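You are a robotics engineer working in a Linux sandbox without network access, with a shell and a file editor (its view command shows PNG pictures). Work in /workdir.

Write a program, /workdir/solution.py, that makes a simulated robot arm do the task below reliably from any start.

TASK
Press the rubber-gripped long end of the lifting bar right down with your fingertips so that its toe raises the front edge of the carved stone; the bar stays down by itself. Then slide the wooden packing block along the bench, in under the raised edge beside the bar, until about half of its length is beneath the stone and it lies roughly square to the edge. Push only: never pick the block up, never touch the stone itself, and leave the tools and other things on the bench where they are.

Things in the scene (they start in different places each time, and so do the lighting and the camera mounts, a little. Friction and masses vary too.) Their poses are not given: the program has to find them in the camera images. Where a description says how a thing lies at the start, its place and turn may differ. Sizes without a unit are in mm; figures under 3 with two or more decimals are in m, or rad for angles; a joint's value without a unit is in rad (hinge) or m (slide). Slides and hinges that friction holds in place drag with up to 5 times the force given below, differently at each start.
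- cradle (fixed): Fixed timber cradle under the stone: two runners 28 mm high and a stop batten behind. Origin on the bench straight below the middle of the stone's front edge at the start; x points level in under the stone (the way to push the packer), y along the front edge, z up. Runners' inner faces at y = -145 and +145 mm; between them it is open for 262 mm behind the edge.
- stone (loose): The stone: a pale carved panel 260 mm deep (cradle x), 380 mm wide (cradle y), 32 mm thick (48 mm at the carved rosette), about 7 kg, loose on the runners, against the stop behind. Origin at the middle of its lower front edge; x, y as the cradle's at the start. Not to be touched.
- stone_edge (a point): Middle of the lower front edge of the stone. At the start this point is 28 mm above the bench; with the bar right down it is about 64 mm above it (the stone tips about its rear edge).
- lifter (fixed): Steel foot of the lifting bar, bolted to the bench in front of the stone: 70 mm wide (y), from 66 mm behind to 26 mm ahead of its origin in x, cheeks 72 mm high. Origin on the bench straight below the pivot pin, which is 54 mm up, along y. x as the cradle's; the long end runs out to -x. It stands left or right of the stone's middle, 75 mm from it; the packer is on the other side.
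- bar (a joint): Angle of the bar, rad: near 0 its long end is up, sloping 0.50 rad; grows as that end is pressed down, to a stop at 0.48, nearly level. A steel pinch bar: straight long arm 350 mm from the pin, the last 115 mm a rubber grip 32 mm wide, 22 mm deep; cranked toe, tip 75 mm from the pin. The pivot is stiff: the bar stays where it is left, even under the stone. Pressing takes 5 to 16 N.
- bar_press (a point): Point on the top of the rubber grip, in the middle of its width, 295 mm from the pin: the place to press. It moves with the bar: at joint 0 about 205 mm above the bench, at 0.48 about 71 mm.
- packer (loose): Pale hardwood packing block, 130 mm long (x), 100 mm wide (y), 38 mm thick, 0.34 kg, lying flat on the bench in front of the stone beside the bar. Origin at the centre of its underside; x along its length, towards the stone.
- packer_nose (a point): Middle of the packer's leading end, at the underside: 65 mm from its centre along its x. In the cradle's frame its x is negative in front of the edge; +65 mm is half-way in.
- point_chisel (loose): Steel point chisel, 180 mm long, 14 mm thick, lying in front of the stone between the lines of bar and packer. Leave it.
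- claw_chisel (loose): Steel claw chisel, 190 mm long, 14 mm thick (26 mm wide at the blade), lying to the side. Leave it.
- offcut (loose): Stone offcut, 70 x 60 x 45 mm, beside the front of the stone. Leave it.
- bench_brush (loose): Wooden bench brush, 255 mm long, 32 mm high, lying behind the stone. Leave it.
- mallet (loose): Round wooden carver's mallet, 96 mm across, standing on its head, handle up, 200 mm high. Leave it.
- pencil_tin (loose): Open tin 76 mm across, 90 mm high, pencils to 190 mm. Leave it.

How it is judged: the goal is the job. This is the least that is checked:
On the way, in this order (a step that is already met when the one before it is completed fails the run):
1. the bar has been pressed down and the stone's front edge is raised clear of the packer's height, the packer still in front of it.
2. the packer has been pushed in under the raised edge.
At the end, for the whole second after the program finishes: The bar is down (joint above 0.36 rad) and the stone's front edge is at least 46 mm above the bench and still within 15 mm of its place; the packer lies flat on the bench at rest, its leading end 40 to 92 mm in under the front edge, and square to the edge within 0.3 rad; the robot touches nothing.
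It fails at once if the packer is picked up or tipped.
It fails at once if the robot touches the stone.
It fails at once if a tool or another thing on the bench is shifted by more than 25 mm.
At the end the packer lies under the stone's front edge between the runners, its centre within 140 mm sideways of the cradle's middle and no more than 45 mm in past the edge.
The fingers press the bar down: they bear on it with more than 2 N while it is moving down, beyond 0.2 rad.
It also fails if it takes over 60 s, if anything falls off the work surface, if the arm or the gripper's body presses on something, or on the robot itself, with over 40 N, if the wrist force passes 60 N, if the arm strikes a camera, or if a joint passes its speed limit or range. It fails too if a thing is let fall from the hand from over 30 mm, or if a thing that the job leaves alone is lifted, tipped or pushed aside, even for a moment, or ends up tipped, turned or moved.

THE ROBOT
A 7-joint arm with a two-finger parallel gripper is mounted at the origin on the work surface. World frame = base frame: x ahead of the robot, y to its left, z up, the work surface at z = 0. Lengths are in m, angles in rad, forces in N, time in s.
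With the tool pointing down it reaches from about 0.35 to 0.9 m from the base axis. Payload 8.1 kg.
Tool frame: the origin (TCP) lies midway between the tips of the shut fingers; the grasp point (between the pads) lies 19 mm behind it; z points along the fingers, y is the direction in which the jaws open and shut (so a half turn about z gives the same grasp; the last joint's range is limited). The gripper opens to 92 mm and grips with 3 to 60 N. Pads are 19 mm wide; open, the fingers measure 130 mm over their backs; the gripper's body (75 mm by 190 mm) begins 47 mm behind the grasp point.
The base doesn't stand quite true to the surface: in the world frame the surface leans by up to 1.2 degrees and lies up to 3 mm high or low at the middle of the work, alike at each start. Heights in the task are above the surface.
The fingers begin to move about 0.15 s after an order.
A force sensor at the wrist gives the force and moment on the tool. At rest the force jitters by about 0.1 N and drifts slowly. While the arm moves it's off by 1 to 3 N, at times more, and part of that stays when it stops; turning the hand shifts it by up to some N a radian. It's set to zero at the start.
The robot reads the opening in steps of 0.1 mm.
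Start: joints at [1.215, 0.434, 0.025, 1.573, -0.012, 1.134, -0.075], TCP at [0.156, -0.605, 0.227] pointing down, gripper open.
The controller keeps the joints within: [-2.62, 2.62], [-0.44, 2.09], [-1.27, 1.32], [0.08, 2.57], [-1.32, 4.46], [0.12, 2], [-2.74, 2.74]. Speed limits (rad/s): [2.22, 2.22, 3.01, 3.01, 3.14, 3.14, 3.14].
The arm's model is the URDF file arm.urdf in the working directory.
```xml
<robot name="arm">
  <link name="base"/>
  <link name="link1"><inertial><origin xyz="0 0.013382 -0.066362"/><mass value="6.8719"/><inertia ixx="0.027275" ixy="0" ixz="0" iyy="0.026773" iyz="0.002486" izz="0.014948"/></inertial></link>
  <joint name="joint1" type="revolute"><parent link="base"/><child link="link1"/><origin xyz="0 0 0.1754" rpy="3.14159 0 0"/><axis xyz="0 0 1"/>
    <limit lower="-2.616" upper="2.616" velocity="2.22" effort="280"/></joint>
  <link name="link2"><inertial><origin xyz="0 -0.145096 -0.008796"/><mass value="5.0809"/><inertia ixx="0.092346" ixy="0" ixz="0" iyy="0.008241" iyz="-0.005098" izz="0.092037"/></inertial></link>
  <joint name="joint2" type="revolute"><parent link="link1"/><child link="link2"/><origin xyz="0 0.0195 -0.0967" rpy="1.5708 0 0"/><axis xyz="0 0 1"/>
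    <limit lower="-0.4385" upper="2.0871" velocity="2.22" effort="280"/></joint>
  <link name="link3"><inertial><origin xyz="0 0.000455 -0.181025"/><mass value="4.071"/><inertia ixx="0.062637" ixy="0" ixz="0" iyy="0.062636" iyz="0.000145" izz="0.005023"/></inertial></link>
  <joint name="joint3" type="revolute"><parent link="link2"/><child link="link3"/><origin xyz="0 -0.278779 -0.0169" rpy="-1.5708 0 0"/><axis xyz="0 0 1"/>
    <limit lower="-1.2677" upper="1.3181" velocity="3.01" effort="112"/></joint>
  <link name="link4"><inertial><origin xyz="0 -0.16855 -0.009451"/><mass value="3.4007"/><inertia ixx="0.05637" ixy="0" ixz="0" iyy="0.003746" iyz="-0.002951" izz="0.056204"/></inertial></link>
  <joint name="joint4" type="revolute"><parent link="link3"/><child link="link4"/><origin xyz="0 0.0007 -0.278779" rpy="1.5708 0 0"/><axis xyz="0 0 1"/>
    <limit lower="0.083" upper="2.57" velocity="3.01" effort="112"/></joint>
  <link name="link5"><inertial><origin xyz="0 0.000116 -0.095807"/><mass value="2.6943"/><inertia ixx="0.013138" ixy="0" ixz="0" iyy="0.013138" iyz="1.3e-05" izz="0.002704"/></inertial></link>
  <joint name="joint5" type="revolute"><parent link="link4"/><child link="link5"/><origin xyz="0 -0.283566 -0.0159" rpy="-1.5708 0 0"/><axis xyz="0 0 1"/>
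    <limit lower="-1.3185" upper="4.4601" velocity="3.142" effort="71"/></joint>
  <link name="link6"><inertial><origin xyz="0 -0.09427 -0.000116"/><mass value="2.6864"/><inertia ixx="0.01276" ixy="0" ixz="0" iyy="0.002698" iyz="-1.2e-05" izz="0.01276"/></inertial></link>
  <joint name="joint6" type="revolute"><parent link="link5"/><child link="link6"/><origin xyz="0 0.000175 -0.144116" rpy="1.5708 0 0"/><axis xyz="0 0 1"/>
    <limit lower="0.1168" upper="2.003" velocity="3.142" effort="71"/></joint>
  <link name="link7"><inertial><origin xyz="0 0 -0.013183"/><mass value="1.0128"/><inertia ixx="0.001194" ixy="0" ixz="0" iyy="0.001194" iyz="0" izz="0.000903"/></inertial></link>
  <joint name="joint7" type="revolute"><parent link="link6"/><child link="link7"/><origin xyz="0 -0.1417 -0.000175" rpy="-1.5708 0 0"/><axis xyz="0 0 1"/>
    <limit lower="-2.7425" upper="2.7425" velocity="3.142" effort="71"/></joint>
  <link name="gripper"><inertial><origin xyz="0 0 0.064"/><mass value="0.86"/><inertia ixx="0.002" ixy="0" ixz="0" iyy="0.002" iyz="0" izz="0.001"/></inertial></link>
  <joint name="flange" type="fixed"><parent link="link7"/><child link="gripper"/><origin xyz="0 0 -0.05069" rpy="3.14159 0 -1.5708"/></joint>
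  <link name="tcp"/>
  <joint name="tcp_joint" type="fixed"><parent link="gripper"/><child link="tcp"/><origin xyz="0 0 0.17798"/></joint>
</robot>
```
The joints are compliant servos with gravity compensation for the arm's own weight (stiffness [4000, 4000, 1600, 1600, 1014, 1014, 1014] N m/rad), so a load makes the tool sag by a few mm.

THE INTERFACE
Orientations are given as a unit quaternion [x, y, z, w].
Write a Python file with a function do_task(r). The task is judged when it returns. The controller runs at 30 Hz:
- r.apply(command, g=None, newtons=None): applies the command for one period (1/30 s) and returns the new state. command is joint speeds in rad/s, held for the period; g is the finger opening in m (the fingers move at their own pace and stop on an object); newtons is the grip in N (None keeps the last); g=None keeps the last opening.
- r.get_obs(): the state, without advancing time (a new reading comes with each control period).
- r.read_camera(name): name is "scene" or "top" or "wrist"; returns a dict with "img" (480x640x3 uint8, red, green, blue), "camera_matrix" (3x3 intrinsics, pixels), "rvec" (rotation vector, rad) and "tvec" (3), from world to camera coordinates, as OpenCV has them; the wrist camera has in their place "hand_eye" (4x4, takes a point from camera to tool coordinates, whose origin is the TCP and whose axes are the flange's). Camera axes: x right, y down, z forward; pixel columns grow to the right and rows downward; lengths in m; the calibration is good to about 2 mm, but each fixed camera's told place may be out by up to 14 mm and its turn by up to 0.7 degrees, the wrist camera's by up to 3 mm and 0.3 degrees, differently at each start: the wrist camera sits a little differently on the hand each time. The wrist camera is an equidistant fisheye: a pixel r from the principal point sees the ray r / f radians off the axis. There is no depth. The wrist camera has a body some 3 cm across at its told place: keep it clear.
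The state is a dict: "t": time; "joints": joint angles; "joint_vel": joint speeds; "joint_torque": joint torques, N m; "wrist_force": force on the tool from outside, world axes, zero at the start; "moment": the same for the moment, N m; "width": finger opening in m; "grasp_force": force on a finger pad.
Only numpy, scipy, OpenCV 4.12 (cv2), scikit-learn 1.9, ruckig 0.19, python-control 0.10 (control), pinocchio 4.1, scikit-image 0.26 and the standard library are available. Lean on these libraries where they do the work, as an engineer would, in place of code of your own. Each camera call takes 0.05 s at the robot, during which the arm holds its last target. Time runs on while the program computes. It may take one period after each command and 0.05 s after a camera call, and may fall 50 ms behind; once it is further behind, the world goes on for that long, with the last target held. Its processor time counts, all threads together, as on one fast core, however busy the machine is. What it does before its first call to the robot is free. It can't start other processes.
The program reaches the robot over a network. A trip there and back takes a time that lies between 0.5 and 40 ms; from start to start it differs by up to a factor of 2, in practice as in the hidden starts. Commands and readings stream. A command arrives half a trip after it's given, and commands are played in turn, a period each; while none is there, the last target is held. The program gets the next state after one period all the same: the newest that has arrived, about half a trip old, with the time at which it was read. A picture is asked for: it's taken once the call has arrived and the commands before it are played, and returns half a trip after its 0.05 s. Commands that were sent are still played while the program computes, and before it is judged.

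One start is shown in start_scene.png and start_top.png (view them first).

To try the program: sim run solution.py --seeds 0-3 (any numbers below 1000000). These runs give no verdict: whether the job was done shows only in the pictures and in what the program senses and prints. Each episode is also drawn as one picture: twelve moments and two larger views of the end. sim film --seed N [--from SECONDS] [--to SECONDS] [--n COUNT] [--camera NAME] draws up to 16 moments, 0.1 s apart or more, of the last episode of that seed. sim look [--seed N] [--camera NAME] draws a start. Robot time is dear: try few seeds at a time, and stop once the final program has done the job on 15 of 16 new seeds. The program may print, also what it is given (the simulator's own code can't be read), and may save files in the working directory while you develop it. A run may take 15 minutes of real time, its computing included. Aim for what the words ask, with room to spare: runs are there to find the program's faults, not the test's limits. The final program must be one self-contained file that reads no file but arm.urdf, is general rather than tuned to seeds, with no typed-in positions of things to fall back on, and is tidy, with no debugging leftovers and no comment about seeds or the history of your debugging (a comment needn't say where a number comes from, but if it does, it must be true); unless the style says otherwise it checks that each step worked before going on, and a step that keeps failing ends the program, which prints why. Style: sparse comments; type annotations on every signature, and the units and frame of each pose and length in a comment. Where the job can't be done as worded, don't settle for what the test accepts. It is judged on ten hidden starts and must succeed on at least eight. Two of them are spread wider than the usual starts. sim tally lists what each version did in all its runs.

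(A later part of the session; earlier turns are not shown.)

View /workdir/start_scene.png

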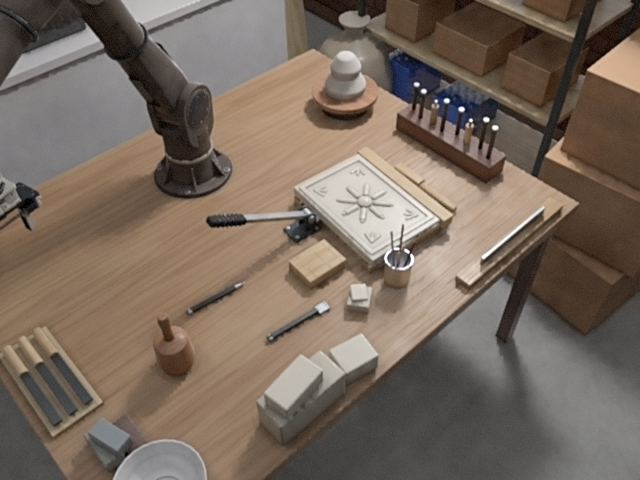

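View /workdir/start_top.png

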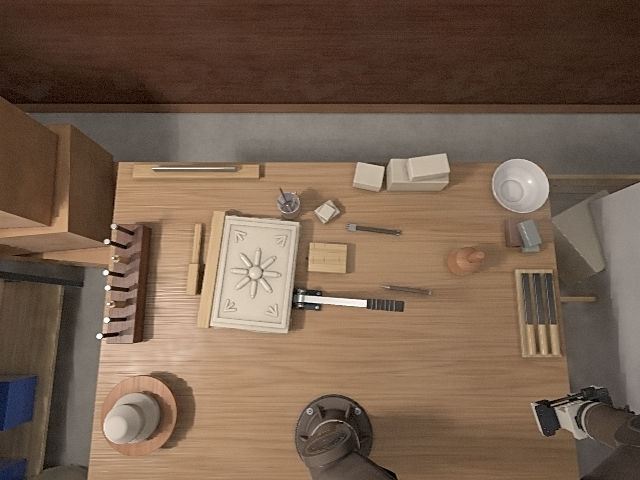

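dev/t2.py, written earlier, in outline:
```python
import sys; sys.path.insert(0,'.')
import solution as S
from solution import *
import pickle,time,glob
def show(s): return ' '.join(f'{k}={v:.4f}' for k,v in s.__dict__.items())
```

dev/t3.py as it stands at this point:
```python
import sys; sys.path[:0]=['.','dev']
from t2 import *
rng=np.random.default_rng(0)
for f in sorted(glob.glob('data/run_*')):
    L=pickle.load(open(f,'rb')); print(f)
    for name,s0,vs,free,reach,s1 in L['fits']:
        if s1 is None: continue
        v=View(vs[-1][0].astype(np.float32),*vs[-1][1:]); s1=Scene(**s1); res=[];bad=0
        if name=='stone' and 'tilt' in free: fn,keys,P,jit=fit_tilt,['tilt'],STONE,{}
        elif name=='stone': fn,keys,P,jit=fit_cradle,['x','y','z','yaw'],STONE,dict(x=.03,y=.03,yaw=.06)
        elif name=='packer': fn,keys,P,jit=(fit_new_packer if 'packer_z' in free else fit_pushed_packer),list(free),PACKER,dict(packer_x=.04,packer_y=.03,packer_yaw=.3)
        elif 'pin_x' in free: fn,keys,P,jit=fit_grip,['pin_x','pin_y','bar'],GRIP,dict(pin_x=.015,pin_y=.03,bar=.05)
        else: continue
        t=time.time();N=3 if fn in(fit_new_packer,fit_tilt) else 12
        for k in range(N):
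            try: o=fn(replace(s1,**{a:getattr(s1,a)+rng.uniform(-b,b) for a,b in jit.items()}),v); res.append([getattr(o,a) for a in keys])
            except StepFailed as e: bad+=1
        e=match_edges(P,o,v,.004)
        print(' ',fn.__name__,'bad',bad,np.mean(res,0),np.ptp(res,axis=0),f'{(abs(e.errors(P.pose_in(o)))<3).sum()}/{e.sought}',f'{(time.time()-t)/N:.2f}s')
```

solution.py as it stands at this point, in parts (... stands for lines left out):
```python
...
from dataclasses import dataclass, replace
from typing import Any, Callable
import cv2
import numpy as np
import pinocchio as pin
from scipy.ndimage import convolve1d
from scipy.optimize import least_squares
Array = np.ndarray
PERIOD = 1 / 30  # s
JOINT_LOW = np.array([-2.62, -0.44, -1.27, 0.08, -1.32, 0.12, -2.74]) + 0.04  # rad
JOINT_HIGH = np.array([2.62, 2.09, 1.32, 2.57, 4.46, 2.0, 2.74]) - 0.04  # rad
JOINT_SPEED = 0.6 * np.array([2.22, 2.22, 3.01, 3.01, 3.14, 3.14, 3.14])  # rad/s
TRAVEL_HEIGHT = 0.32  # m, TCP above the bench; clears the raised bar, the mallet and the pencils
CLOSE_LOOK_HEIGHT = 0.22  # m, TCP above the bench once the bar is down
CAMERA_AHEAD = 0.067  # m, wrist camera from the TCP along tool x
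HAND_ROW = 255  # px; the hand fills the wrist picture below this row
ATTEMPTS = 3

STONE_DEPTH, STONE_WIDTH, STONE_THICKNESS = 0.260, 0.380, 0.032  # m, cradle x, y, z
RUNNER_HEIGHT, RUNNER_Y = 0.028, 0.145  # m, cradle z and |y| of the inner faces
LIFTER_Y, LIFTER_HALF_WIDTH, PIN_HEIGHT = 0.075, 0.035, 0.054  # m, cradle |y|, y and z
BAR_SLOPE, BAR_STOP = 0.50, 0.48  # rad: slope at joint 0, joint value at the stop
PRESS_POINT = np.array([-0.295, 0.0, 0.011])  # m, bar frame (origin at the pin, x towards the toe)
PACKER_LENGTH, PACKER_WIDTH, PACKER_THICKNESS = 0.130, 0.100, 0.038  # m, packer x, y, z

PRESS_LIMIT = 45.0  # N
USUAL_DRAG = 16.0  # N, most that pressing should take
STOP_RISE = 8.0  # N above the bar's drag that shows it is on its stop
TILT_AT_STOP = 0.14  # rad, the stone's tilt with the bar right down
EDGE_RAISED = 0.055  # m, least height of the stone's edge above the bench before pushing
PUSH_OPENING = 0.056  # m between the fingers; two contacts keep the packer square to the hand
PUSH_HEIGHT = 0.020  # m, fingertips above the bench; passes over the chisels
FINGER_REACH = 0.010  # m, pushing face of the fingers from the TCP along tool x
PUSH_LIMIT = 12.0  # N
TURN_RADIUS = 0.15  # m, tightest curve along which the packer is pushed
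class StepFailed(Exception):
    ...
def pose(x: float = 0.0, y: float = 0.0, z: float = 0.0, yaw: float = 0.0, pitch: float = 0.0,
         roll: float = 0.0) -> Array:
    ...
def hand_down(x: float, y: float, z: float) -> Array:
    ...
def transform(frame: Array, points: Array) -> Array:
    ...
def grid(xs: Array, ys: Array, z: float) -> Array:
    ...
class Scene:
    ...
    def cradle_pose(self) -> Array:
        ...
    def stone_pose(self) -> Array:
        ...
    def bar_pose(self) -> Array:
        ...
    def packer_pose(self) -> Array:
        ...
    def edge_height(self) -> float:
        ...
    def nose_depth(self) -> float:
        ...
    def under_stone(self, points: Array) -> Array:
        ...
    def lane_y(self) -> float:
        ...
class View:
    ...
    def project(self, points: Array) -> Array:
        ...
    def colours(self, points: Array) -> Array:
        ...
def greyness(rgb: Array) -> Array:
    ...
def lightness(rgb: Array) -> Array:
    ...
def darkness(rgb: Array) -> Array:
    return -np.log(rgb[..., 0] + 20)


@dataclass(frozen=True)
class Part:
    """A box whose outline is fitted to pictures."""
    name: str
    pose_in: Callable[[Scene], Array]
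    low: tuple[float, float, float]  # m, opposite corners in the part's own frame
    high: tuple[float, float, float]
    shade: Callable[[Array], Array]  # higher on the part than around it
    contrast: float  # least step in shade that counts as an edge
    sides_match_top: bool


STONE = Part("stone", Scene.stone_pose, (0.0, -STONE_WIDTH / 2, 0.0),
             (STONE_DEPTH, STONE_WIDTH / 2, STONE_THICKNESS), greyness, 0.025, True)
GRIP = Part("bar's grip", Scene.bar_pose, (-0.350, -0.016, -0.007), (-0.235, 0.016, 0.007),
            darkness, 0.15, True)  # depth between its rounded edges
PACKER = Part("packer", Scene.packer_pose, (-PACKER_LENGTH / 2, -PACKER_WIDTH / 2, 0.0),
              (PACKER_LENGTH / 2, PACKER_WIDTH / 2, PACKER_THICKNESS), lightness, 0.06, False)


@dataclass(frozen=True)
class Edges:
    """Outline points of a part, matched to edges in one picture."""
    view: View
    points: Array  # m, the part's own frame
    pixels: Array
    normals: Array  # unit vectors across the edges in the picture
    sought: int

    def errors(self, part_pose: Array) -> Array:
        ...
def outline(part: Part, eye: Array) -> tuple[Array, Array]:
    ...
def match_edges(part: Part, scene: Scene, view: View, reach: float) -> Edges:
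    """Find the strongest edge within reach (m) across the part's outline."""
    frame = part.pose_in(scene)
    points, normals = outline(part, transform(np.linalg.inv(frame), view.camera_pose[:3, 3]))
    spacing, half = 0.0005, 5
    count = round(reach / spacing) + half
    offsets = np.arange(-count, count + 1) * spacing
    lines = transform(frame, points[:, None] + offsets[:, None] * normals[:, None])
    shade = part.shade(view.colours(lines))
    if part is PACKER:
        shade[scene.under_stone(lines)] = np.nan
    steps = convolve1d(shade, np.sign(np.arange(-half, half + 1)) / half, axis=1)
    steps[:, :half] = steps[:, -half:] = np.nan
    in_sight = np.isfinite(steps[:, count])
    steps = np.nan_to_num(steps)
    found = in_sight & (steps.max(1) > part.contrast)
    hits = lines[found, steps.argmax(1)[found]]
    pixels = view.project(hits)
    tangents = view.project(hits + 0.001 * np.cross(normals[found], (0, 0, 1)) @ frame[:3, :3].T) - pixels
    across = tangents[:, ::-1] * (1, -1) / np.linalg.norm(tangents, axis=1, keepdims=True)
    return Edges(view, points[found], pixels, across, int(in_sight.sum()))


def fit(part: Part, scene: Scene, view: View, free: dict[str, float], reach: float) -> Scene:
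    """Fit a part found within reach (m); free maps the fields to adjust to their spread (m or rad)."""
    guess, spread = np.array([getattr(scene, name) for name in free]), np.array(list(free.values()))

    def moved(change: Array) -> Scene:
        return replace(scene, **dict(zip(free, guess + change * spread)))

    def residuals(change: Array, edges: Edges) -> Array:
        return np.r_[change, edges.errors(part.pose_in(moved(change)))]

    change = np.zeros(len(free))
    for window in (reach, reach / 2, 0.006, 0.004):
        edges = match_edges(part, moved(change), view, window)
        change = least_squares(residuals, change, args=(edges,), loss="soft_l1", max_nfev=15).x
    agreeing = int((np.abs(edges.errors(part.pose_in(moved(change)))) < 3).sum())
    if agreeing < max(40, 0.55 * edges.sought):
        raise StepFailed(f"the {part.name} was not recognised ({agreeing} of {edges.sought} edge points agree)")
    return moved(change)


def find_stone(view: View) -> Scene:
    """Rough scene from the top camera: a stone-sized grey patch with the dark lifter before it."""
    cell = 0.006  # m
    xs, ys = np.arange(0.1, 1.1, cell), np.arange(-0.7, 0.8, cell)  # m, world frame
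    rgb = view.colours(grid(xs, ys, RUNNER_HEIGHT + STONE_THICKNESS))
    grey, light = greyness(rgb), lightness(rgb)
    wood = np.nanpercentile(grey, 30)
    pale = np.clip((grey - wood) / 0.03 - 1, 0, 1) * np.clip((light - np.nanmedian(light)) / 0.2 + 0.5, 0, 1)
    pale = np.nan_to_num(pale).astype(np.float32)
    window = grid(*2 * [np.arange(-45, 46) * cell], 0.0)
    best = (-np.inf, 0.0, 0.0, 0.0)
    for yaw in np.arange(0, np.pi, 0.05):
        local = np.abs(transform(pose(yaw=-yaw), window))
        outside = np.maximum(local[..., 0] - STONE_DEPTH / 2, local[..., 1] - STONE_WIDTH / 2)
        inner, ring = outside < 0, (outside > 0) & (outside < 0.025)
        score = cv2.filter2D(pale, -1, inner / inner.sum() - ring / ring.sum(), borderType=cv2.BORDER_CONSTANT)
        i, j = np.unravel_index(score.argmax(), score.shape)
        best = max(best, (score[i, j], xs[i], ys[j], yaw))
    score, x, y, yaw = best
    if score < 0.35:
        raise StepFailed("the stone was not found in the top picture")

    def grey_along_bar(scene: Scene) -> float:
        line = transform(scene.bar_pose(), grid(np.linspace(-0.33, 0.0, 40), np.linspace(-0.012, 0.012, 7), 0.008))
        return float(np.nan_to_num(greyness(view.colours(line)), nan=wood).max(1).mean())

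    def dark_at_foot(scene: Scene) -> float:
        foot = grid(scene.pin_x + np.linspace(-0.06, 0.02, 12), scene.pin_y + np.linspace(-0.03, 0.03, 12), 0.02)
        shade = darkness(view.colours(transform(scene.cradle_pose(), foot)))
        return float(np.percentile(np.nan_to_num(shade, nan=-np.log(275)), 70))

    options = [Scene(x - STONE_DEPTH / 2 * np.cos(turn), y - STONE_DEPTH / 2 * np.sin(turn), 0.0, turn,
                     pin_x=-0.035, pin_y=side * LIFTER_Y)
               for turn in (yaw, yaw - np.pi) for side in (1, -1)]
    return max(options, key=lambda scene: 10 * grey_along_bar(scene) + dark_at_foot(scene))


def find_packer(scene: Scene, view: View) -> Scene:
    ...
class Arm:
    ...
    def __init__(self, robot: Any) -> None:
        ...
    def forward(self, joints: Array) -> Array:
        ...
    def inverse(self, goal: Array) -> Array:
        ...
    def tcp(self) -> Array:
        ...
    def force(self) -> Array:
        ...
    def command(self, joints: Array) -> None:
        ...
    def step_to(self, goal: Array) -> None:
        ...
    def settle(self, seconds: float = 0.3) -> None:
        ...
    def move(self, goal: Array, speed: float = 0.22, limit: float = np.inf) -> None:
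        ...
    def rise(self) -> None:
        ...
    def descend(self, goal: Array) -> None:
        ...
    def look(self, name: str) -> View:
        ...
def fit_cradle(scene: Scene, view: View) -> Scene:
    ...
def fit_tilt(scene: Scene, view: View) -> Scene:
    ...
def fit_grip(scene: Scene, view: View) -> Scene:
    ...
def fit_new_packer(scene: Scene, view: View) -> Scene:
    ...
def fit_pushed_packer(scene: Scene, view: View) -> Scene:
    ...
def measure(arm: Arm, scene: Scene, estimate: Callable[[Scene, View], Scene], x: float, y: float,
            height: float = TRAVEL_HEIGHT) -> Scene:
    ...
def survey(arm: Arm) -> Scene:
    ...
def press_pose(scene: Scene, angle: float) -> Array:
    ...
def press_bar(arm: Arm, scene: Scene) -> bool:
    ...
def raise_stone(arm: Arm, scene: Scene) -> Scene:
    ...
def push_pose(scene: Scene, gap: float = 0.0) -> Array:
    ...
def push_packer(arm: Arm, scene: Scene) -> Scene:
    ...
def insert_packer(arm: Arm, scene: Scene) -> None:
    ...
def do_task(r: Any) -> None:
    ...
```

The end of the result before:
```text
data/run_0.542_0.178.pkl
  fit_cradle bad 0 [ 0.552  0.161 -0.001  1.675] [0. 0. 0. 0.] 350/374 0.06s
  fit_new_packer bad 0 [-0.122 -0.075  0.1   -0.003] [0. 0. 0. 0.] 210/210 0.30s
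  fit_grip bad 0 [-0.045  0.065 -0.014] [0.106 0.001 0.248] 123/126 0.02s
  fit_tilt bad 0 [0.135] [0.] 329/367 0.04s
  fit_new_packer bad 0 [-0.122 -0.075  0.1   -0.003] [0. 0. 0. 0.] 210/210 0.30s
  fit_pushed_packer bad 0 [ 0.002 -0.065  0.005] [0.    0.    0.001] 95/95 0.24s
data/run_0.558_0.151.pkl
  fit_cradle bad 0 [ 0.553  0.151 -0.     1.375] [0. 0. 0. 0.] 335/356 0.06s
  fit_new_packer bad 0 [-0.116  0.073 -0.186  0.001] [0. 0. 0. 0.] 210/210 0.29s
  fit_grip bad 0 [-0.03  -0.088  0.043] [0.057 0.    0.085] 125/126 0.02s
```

```bash
cd /workdir; cat > dev/t4.py <<'E'
import sys; sys.path[:0]=['.','dev']
from t2 import *
for f in sorted(glob.glob('data/run_*')):
    L=pickle.load(open(f,'rb')); print(f)
    name,s0,vs,free,reach,s1=[x for x in L['fits'] if 'pin_x' in x[3]][0]
    v=View(vs[-1][0].astype(np.float32),*vs[-1][1:]); s0=Scene(**s0)
    for dx in (-.02,-.01,0,.01,.02):
      row=''
      for dy in (-.02,0,.02):
        try: o=fit_grip(replace(s0,pin_x=s0.pin_x+dx,pin_y=s1['pin_y']+dy),v); row+=f'{o.pin_x:.3f} {o.pin_y:.3f} {o.bar:.3f} | '
        except StepFailed: row+='fail | '
      print(dx,row)
E
python3 dev/t4.py
```

```text
data/run_0.542_0.178.pkl
-0.02 -0.037 0.065 0.004 | -0.036 0.065 0.007 | -0.036 0.065 0.007 | 
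-0.01 -0.037 0.065 0.004 | -0.036 0.065 0.007 | -0.037 0.065 0.004 | 
0 -0.037 0.065 0.005 | -0.037 0.065 0.005 | -0.037 0.065 0.005 | 
0.01 -0.037 0.065 0.005 | -0.036 0.065 0.008 | -0.036 0.065 0.007 | 
0.02 -0.036 0.065 0.008 | -0.036 0.065 0.008 | -0.036 0.065 0.008 | 
data/run_0.558_0.151.pkl
-0.02 -0.035 -0.088 0.036 | -0.035 -0.088 0.035 | -0.035 -0.088 0.034 | 
-0.01 -0.035 -0.088 0.034 | -0.035 -0.088 0.034 | -0.035 -0.088 0.033 | 
0 -0.035 -0.088 0.035 | -0.035 -0.088 0.035 | -0.035 -0.088 0.034 | 
0.01 -0.035 -0.088 0.036 | -0.035 -0.088 0.036 | -0.034 -0.088 0.037 | 
0.02 0.023 -0.088 0.120 | -0.035 -0.088 0.036 | -0.035 -0.088 0.036 |
```

```bash
cd /workdir; python3 - <<'E'
s=open('solution.py').read()
def rep(a,b):
    global s
    assert s.count(a)==1,a
    s=s.replace(a,b)
rep('''edge points agree)")
''','''edge points agree)")
    if np.abs(change).max() > 4:
        raise StepFailed(f"the pose found for the {part.name} is not plausible")
''')
rep("pin_x=-0.035,","pin_x=-PIN_SETBACK,")
rep("BAR_SLOPE, BAR_STOP =","PIN_SETBACK = 0.035  # m, first guess of how far the pin stands before the stone's edge\nBAR_SLOPE, BAR_STOP =")
open('solution.py','w').write(s)
E
rm data/run_*; cat solution.py dev/tail.py > dev/logged.py; sim run dev/logged.py --seeds 2-5; sim run dev/logged.py --seeds 0
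```

```text
seed 2: ran (30.02 s, 0.55 s of it while the program computed)
  peaks (forces smoothed over 0.04 s; joint_speed as a share of its limit): {'wrist_N': 20.83, 'joint_speed': 0.4}
  printed:
      t=4.7 stone x=0.5993 y=0.1290 z=-0.0018 yaw=1.3974 agree 326/361
      t=5.8 packer packer_x=-0.1092 packer_y=0.0721 packer_z=0.0003 packer_yaw=-0.0631 agree 210/210
      t=7.4 bar's grip pin_x=-0.0348 pin_y=-0.0784 bar=0.0093 agree 123/126
      t=18.1 stone tilt=0.1307 agree 352/367
    stone's edge 62 mm above the bench, bar's stop felt: True
      t=19.3 packer packer_x=-0.1096 packer_y=0.0723 packer_z=-0.0000 packer_yaw=-0.0619 agree 210/210
      t=28.7 packer packer_x=0.0013 packer_y=0.0624 packer_yaw=-0.0067 agree 95/95
    packer 66 mm in, -0.01 rad off square
    done
    data/run_0.612_0.132.pkl
seed 3: ran (29.25 s, 0.55 s of it while the program computed)
  peaks (forces smoothed over 0.04 s; joint_speed as a share of its limit): {'wrist_N': 21.37, 'joint_speed': 0.38}
  printed:
      t=3.8 stone x=0.5214 y=-0.0272 z=0.0010 yaw=1.5521 agree 312/344
      t=4.8 packer packer_x=-0.1102 packer_y=0.0691 packer_z=-0.0003 packer_yaw=-0.1945 agree 210/210
      t=6.5 bar's grip pin_x=-0.0337 pin_y=-0.0775 bar=0.0293 agree 115/126
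      t=17.3 stone tilt=0.1316 agree 340/367
    stone's edge 62 mm above the bench, bar's stop felt: True
      t=18.5 packer packer_x=-0.1105 packer_y=0.0689 packer_z=-0.0005 packer_yaw=-0.1943 agree 210/210
      t=27.9 packer packer_x=0.0034 packer_y=0.0597 packer_yaw=-0.0003 agree 93/93
    packer 68 mm in, -0.00 rad off square
    done
    data/run_0.523_-0.038.pkl
seed 4: ran (28.87 s, 0.54 s of it while the program computed)
  peaks (forces smoothed over 0.04 s; joint_speed as a share of its limit): {'wrist_N': 26.01, 'joint_speed': 0.44}
  printed:
      t=4.4 stone x=0.5191 y=0.1209 z=-0.0032 yaw=1.3990 agree 339/355
      t=5.4 packer packer_x=-0.0983 packer_y=-0.0741 packer_z=-0.0024 packer_yaw=0.0802 agree 210/210
      t=7.0 bar's grip pin_x=-0.0363 pin_y=0.0749 bar=-0.0090 agree 118/126
      t=17.4 stone tilt=0.1319 agree 343/367
    stone's edge 62 mm above the bench, bar's stop felt: True
      t=18.5 packer packer_x=-0.0986 packer_y=-0.0744 packer_z=-0.0026 packer_yaw=0.0822 agree 210/210
      t=27.5 packer packer_x=0.0037 packer_y=-0.0652 packer_yaw=0.0025 agree 93/93
    packer 69 mm in, 0.00 rad off square
    done
    data/run_0.516_0.120.pkl
seed 5: ran (30.1 s, 0.51 s of it while the program computed)
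  peaks (forces smoothed over 0.04 s; joint_speed as a share of its limit): {'wrist_N': 23.31, 'joint_speed': 0.4}
  printed:
      t=4.6 stone x=0.5985 y=0.1242 z=-0.0022 yaw=1.4576 agree 325/351
      t=5.7 packer packer_x=-0.1175 packer_y=0.0840 packer_z=-0.0000 packer_yaw=0.0231 agree 210/210
      t=7.2 bar's grip pin_x=-0.0334 pin_y=-0.0721 bar=0.0238 agree 121/126
      t=17.9 stone tilt=0.1318 agree 338/367
    stone's edge 62 mm above the bench, bar's stop felt: True
      t=19.2 packer packer_x=-0.1177 packer_y=0.0840 packer_z=-0.0000 packer_yaw=0.0250 agree 210/210
      t=28.8 packer packer_x=0.0061 packer_y=0.0747 packer_yaw=0.0011 agree 91/91
    packer 71 mm in, 0.00 rad off square
    done
    data/run_0.600_0.119.pkl
seed 2 drawn, picture: /workdir/pics/film_9_2.png
seed 3 drawn, picture: /workdir/pics/film_9_3.png
seed 4 drawn, picture: /workdir/pics/film_9_4.png
seed 5 drawn, picture: /workdir/pics/film_9_5.png
4 run
seed 0: ran (30.06 s, 0.49 s of it while the program computed)
  peaks (forces smoothed over 0.04 s; joint_speed as a share of its limit): {'wrist_N': 23.4, 'joint_speed': 0.43}
  printed:
      t=4.6 stone x=0.5530 y=0.1508 z=-0.0004 yaw=1.3750 agree 334/356
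      t=5.7 packer packer_x=-0.1159 packer_y=0.0731 packer_z=0.0008 packer_yaw=-0.1850 agree 210/210
      t=7.2 bar's grip pin_x=-0.0346 pin_y=-0.0884 bar=0.0363 agree 126/126
      t=17.9 stone tilt=0.1304 agree 320/367
    stone's edge 62 mm above the bench, bar's stop felt: True
      t=19.1 packer packer_x=-0.1160 packer_y=0.0725 packer_z=0.0002 packer_yaw=-0.1853 agree 210/210
      t=28.7 packer packer_x=0.0020 packer_y=0.0613 packer_yaw=0.0017 agree 95/95
    packer 67 mm in, 0.00 rad off square
    done
    data/run_0.558_0.151.pkl
seed 0 drawn, picture: /workdir/pics/film_10_0.png
1 run
```

```bash
cd /workdir; sim film --seed 4 --from 19 --to 27 --n 12 --camera scene; sim film --seed 4 --from 22 --to 26.5 --n 6 --camera wrist; python3 dev/t3.py; python3 -c "
import pickle,numpy as np,glob
np.set_printoptions(precision=1,suppress=True,linewidth=150)
for f in sorted(glob.glob('data/run_*')):
  S=np.array(pickle.load(open(f,'rb'))['steps']); 
  P=S[(S[:,0]>7.5)&(S[:,0]<17)]; i=P[:,3].argmin(); z=P[np.argmax(P[:,3]<0.24),7:]
  L=np.linalg.norm(P[:,7:]-z,axis=1)
  Q=S[S[:,3]<0.024]; 
  print(f,'zmin',round(P[i,3],4),L[i-14:i+6],'push',np.abs(Q[:,7:]-Q[10,7:]).max(0))
"
```

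View /workdir/pics/film_9_5.png

```text
picture: /workdir/pics/part_0_4.png
picture: /workdir/pics/part_1_4.png
data/run_0.516_0.120.pkl
  fit_cradle bad 0 [ 0.519  0.121 -0.003  1.399] [0. 0. 0. 0.] 340/355 0.06s
  fit_new_packer bad 0 [-0.098 -0.074 -0.002  0.08 ] [0. 0. 0. 0.] 210/210 0.27s
  fit_grip bad 3 [-0.036  0.075 -0.009] [0.    0.    0.002] 120/126 0.02s
  fit_tilt bad 0 [0.132] [0.] 343/367 0.04s
  fit_new_packer bad 0 [-0.099 -0.074 -0.003  0.082] [0. 0. 0. 0.] 210/210 0.27s
  fit_pushed_packer bad 0 [-0.065  0.02   0.038] [0.092 0.114 0.047] 93/93 0.22s
data/run_0.523_-0.038.pkl
  fit_cradle bad 0 [ 0.521 -0.027  0.001  1.552] [0. 0. 0. 0.] 319/344 0.06s
  fit_new_packer bad 0 [-0.11   0.069 -0.    -0.194] [0. 0. 0. 0.] 210/210 0.28s
  fit_grip bad 3 [-0.033 -0.078  0.031] [0.001 0.    0.005] 117/126 0.02s
  fit_tilt bad 0 [0.132] [0.] 357/367 0.04s
  fit_new_packer bad 0 [-0.11   0.069 -0.    -0.194] [0. 0. 0. 0.] 210/210 0.28s
  fit_pushed_packer bad 0 [0.006 0.06  0.001] [0.026 0.002 0.023] 93/93 0.21s
data/run_0.558_0.151.pkl
  fit_cradle bad 0 [ 0.553  0.151 -0.     1.375] [0. 0. 0. 0.] 335/356 0.05s
  fit_new_packer bad 0 [-0.116  0.073  0.001 -0.185] [0. 0. 0. 0.] 210/210 0.26s
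  fit_grip bad 0 [-0.034 -0.088  0.037] [0.    0.    0.001] 126/126 0.02s
  fit_tilt bad 0 [0.13] [0.] 331/367 0.04s
  fit_new_packer bad 0 [-0.116  0.072  0.    -0.185] [0. 0. 0. 0.] 210/210 0.26s
  fit_pushed_packer bad 0 [0.002 0.059 0.002] [0.    0.064 0.002] 95/95 0.24s
data/run_0.600_0.119.pkl
  fit_cradle bad 0 [ 0.598  0.124 -0.002  1.458] [0. 0. 0. 0.] 325/351 0.06s
  fit_new_packer bad 0 [-0.117  0.084 -0.     0.023] [0. 0. 0. 0.] 210/210 0.26s
  fit_grip bad 1 [-0.033 -0.072  0.024] [0.    0.    0.001] 121/126 0.02s
  fit_tilt bad 0 [0.132] [0.] 340/367 0.04s
  fit_new_packer bad 0 [-0.118  0.084  0.     0.025] [0. 0. 0. 0.] 210/210 0.28s
  fit_pushed_packer bad 4 [0.006 0.079 0.001] [0.    0.031 0.002] 91/91 0.12s
data/run_0.612_0.132.pkl
  fit_cradle bad 0 [ 0.599  0.129 -0.002  1.397] [0. 0. 0. 0.] 327/361 0.06s
  fit_new_packer bad 0 [-0.109  0.072  0.    -0.062] [0. 0. 0. 0.] 210/210 0.29s
  fit_grip bad 0 [-0.035 -0.078  0.009] [0.    0.    0.002] 124/126 0.02s
  fit_tilt bad 0 [0.131] [0.] 354/367 0.04s
  fit_new_packer bad 0 [-0.11   0.072  0.    -0.062] [0. 0. 0. 0.] 210/210 0.28s
  fit_pushed_packer bad 0 [-0.003  0.063 -0.012] [0.103 0.056 0.07 ] 67/96 0.15s
data/run_0.516_0.120.pkl zmin 0.0743 [17.4 16.9 17.5 16.4 16.5 16.4 17.  17.1 17.6 17.5 16.9 17.4 17.1 22.6 32.1 23.2  8.8  0.8  0.6  0.9] push [2.3 2.5 2.4]
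data/run_0.523_-0.038.pkl zmin 0.0727 [15.9 16.  16.  16.4 16.5 16.2 16.  16.  16.3 16.  16.6 16.7 16.7 16.6 25.1 17.7  9.6  0.9  1.1  1.4] push [1.3 1.7 1.8]
data/run_0.558_0.151.pkl zmin 0.0724 [14.1 14.3 14.2 14.6 14.1 14.  14.2 14.1 14.4 14.5 14.3 13.8 14.2 24.1 26.5 18.9 10.2  1.3  1.5  2. ] push [1.9 2.6 1.8]
data/run_0.600_0.119.pkl zmin 0.0718 [15.1 15.1 15.3 15.5 15.1 15.4 15.5 15.6 15.9 15.9 15.6 15.6 15.9 24.2 26.5 19.4 11.2  1.8  1.4  2.1] push [1.6 1.6 1.6]
data/run_0.612_0.132.pkl zmin 0.0721 [15.4 15.3 15.6 16.  15.8 16.1 15.6 15.5 15.8 16.  15.5 15.5 15.6 16.  24.8 17.7  8.8  0.9  0.7  1.8] push [2.9 2.2 1.7]
```

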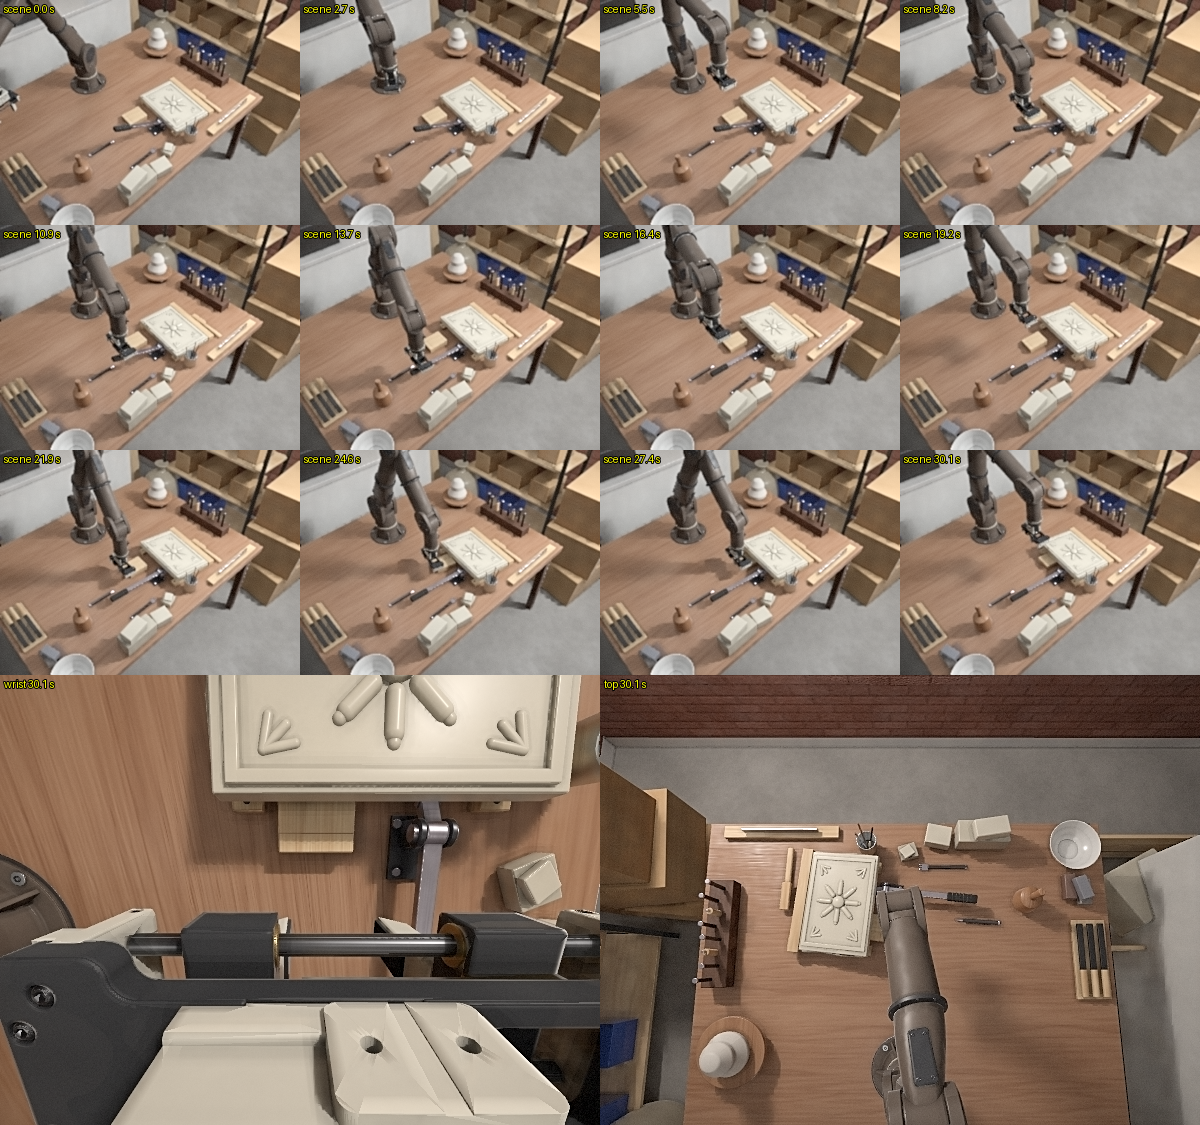

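```bash
cd /workdir; cat > dev/t5.py <<'E'
import sys; sys.path[:0]=['.','dev']
from t2 import *
for f in sorted(glob.glob('data/run_*')):
    L=pickle.load(open(f,'rb')); print(f)
    for name,s0,vs,free,reach,s1 in L['fits']:
        v=View(vs[-1][0].astype(np.float32),*vs[-1][1:]); s=Scene(**s1)
        P={'stone':STONE,'packer':PACKER}.get(name,GRIP)
        row=''
        for c in (1,2,3):
          if c>1 and P is not PACKER: continue
          e=match_edges(replace(P,contrast=P.contrast*c) if c>1 else P,s,v,.008); err=abs(e.errors(P.pose_in(s)))
          for ax in (0,1):
            for cn in (P.low,P.high):
              m=e.points[:,ax]==cn[ax]; row+=f'{(err[m]<3).sum()}/{m.sum()} '
          row+=' | '
        print('  ',name,row,e.sought)
E
python3 dev/t5.py
```

View /workdir/pics/part_0_4.png

View /workdir/pics/part_1_4.png

```text
data/run_0.516_0.120.pkl
   stone 170/170 0/0 87/87 83/83  |  355
   packer 45/45 45/45 60/60 60/60  | 45/45 45/45 59/59 60/60  | 45/45 45/45 58/58 60/60  |  210
   bar's grip 11/11 11/11 46/46 52/52  |  126
   stone 161/161 0/0 93/93 89/89  |  367
   packer 45/45 45/45 60/60 60/60  | 45/45 45/45 59/59 60/60  | 45/45 45/45 59/59 59/59  |  210
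   packer 45/45 0/0 24/24 24/24  | 45/45 1/1 30/31 31/31  | 45/45 1/1 30/31 31/31  |  210
data/run_0.523_-0.038.pkl
   stone 162/171 0/0 81/81 78/78  |  344
   packer 45/45 45/45 60/60 60/60  | 45/45 45/45 60/60 60/60  | 45/45 45/45 60/60 60/60  |  210
   bar's grip 11/11 11/11 46/46 49/51  |  126
   stone 175/175 0/0 93/93 89/89  |  367
   packer 45/45 45/45 60/60 60/60  | 45/45 45/45 60/60 60/60  | 45/45 45/45 60/60 60/60  |  210
   packer 45/45 0/0 24/24 24/24  | 45/45 4/4 32/32 31/31  | 45/45 3/3 32/32 31/31  |  210
data/run_0.558_0.151.pkl
   stone 164/171 0/0 84/84 87/87  |  356
   packer 45/45 45/45 60/60 60/60  | 45/45 45/45 60/60 60/60  | 45/45 45/45 60/60 60/60  |  210
   bar's grip 11/11 11/11 52/52 52/52  |  126
   stone 147/172 0/0 93/93 89/89  |  367
   packer 45/45 45/45 60/60 60/60  | 45/45 45/45 60/60 60/60  | 45/45 45/45 60/60 60/60  |  210
   packer 45/45 0/0 25/25 25/25  | 45/45 4/5 31/31 31/32  | 45/45 4/5 31/31 31/31  |  210
data/run_0.600_0.119.pkl
   stone 159/172 0/0 84/84 82/82  |  351
   packer 45/45 45/45 60/60 60/60  | 45/45 45/45 60/60 60/60  | 45/45 45/45 60/60 60/60  |  210
   bar's grip 11/11 11/11 47/48 52/52  |  126
   stone 158/174 0/0 93/93 89/89  |  367
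   packer 45/45 45/45 60/60 60/60  | 45/45 45/45 60/60 60/60  | 45/45 45/45 59/59 60/60  |  210
   packer 45/45 0/0 23/23 23/23  | 45/45 0/12 29/29 30/32  | 45/45 0/12 29/29 30/30  |  210
data/run_0.612_0.132.pkl
   stone 149/172 0/0 89/89 87/87  |  361
   packer 45/45 45/45 60/60 60/60  | 45/45 45/45 60/60 60/60  | 45/45 45/45 60/60 60/60  |  210
   bar's grip 11/11 11/11 50/50 52/52  |  126
   stone 172/175 0/0 93/93 89/89  |  367
   packer 45/45 45/45 60/60 60/60  | 45/45 45/45 60/60 60/60  | 45/45 45/45 60/60 59/59  |  210
   packer 45/45 0/0 25/25 25/25  | 45/45 4/5 32/32 32/33  | 45/45 4/4 32/32 32/32  |  210
```

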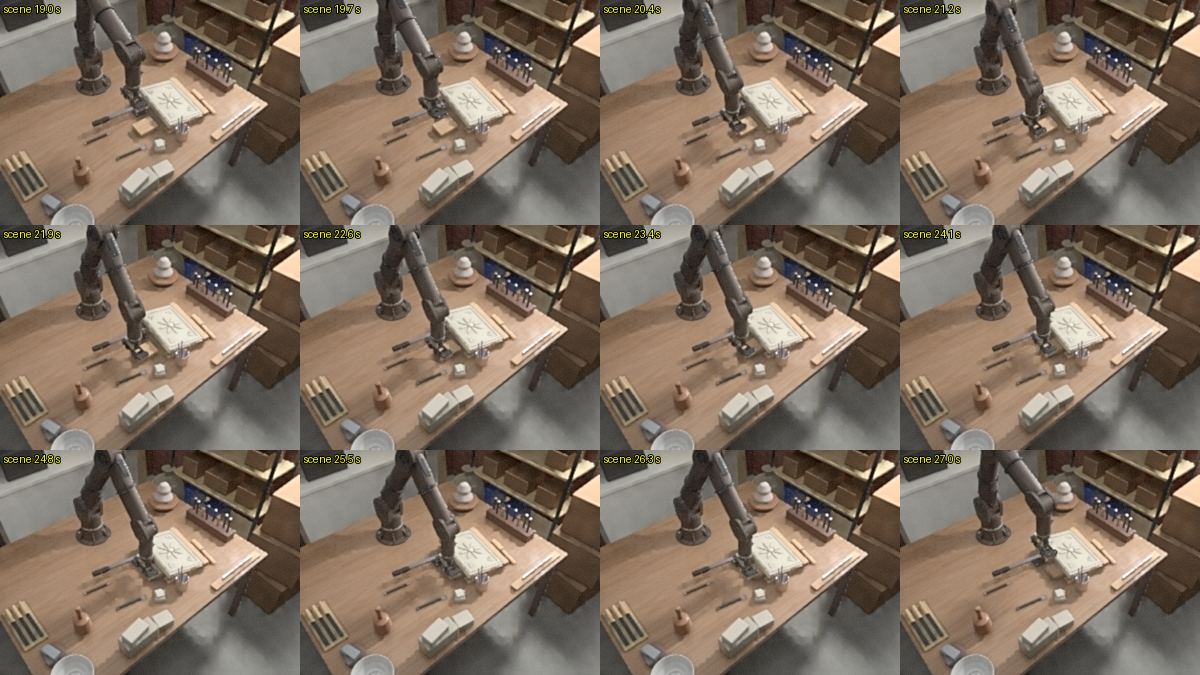

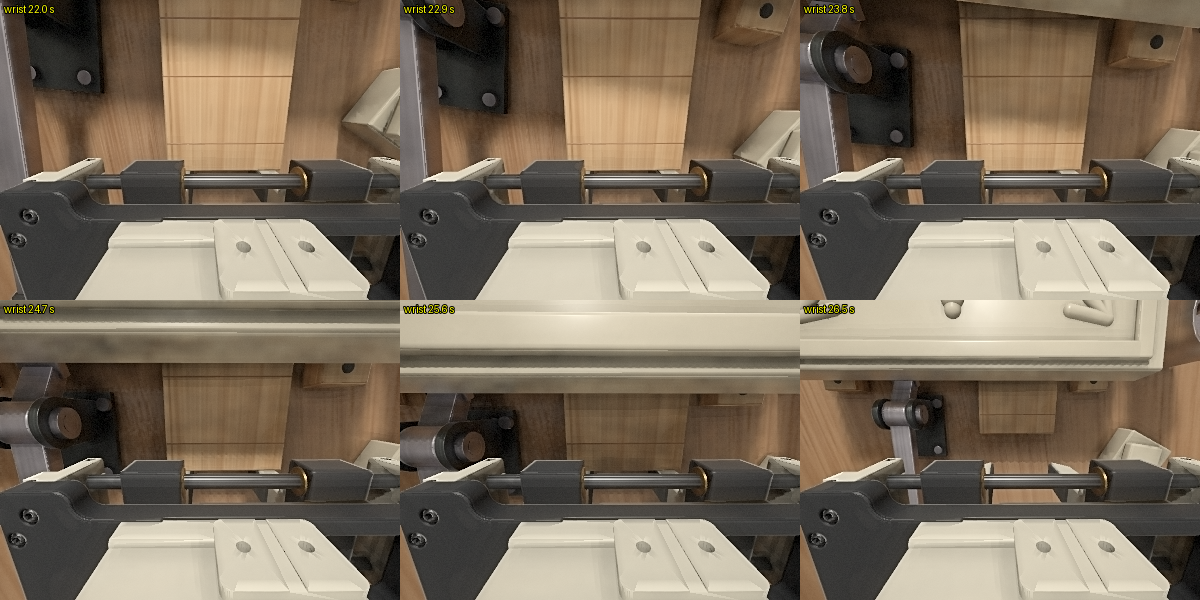

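```bash
cd /workdir; python3 - <<'E'
s=open('solution.py').read()
def rep(a,b):
    global s
    assert s.count(a)==1,a
    s=s.replace(a,b)
rep("lightness, 0.06, False","lightness, 0.11, False")
rep('''    normals: Array  # unit vectors across the edges in the picture
    sought: int
''','''    normals: Array  # unit vectors across the edges in the picture
    sides: Array  # side of the part, 0 to 3, that each point is on
    sought: Array  # number of outline points in sight on each side
''')
rep('''    return Edges(view, points[found], pixels, across, int(in_sight.sum()))''',
'''    sides = np.hstack([normals[:, :2], -normals[:, :2]]).argmax(1)
    return Edges(view, points[found], pixels, across, sides[found], np.bincount(sides[in_sight], minlength=4))''')
rep('''    agreeing = int((np.abs(edges.errors(part.pose_in(moved(change)))) < 3).sum())
    if agreeing < max(40, 0.55 * edges.sought):
        raise StepFailed(f"the {part.name} was not recognised ({agreeing} of {edges.sought} edge points agree)")
''','''    edges = match_edges(part, moved(change), view, 0.008)
    agreeing = np.bincount(edges.sides[np.abs(edges.errors(part.pose_in(moved(change)))) < 3], minlength=4)
    if (agreeing >= 5).sum() < 3 or (agreeing < 0.5 * edges.sought - 2).any():
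        raise StepFailed(f"the {part.name} was not recognised: {agreeing} of {edges.sought} edge points agree")
''')
open('solution.py','w').write(s)
E
python3 dev/t3.py
```

```text
data/run_0.516_0.120.pkl
  fit_cradle bad 0 [ 0.519  0.121 -0.003  1.399] [0. 0. 0. 0.] 340/[  0  83 185  87] 0.07s
  fit_new_packer bad 0 [-0.098 -0.074 -0.002  0.08 ] [0. 0. 0. 0.] 209/[45 60 45 60] 0.28s
  fit_grip bad 3 [-0.036  0.075 -0.009] [0.    0.    0.002] 120/[11 52 11 52] 0.02s
  fit_tilt bad 0 [0.132] [0.] 343/[  0  89 185  93] 0.04s
  fit_new_packer bad 0 [-0.099 -0.074 -0.003  0.082] [0. 0. 0. 0.] 209/[45 60 45 60] 0.27s
  fit_pushed_packer bad 9 [ 0.004 -0.065  0.003] [0.    0.    0.001] 93/[ 0 24 45 24] 0.24s
data/run_0.523_-0.038.pkl
  fit_cradle bad 0 [ 0.521 -0.027  0.001  1.552] [0. 0. 0. 0.] 319/[  0  78 185  81] 0.07s
  fit_new_packer bad 0 [-0.11   0.069 -0.    -0.194] [0. 0. 0. 0.] 210/[45 60 45 60] 0.28s
  fit_grip bad 3 [-0.033 -0.078  0.031] [0.001 0.    0.005] 117/[11 52 11 52] 0.02s
  fit_tilt bad 0 [0.132] [0.] 357/[  0  89 185  93] 0.04s
  fit_new_packer bad 0 [-0.11   0.069 -0.    -0.194] [0. 0. 0. 0.] 210/[45 60 45 60] 0.29s
  fit_pushed_packer bad 0 [ 0.003  0.06  -0.   ] [0.    0.    0.001] 93/[ 0 24 45 24] 0.26s
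data/run_0.558_0.151.pkl
  fit_cradle bad 0 [ 0.553  0.151 -0.     1.375] [0. 0. 0. 0.] 335/[  0  87 185  84] 0.06s
  fit_new_packer bad 0 [-0.116  0.073  0.001 -0.185] [0. 0. 0. 0.] 210/[45 60 45 60] 0.29s
  fit_grip bad 0 [-0.034 -0.088  0.037] [0.    0.    0.001] 126/[11 52 11 52] 0.02s
  fit_tilt bad 0 [0.13] [0.] 331/[  0  89 185  93] 0.05s
  fit_new_packer bad 0 [-0.116  0.072  0.    -0.185] [0. 0. 0. 0.] 210/[45 60 45 60] 0.29s
  fit_pushed_packer bad 0 [0.002 0.061 0.002] [0. 0. 0.] 95/[ 0 25 45 25] 0.29s
data/run_0.600_0.119.pkl
  fit_cradle bad 0 [ 0.598  0.124 -0.002  1.458] [0. 0. 0. 0.] 325/[  0  82 185  84] 0.06s
  fit_new_packer bad 0 [-0.117  0.084 -0.     0.023] [0. 0. 0. 0.] 210/[45 60 45 60] 0.27s
  fit_grip bad 1 [-0.033 -0.072  0.024] [0.    0.    0.001] 121/[11 52 11 52] 0.02s
  fit_tilt bad 0 [0.132] [0.] 340/[  0  89 185  93] 0.04s
  fit_new_packer bad 0 [-0.118  0.084  0.     0.025] [0. 0. 0. 0.] 210/[45 60 45 60] 0.28s
  fit_pushed_packer bad 5 [0.006 0.075 0.001] [0.    0.    0.002] 91/[ 0 23 45 23] 0.13s
data/run_0.612_0.132.pkl
  fit_cradle bad 0 [ 0.599  0.129 -0.002  1.397] [0. 0. 0. 0.] 327/[  0  87 185  89] 0.06s
  fit_new_packer bad 0 [-0.109  0.072  0.    -0.062] [0. 0. 0. 0.] 210/[45 60 45 60] 0.27s
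  fit_grip bad 0 [-0.035 -0.078  0.009] [0.    0.    0.002] 124/[11 52 11 52] 0.02s
  fit_tilt bad 0 [0.131] [0.] 354/[  0  89 185  93] 0.04s
  fit_new_packer bad 0 [-0.11   0.072  0.    -0.062] [0. 0. 0. 0.] 210/[45 60 45 60] 0.27s
  fit_pushed_packer bad 0 [ 0.001  0.062 -0.007] [0.    0.    0.001] 95/[ 0 25 45 25] 0.27s
```

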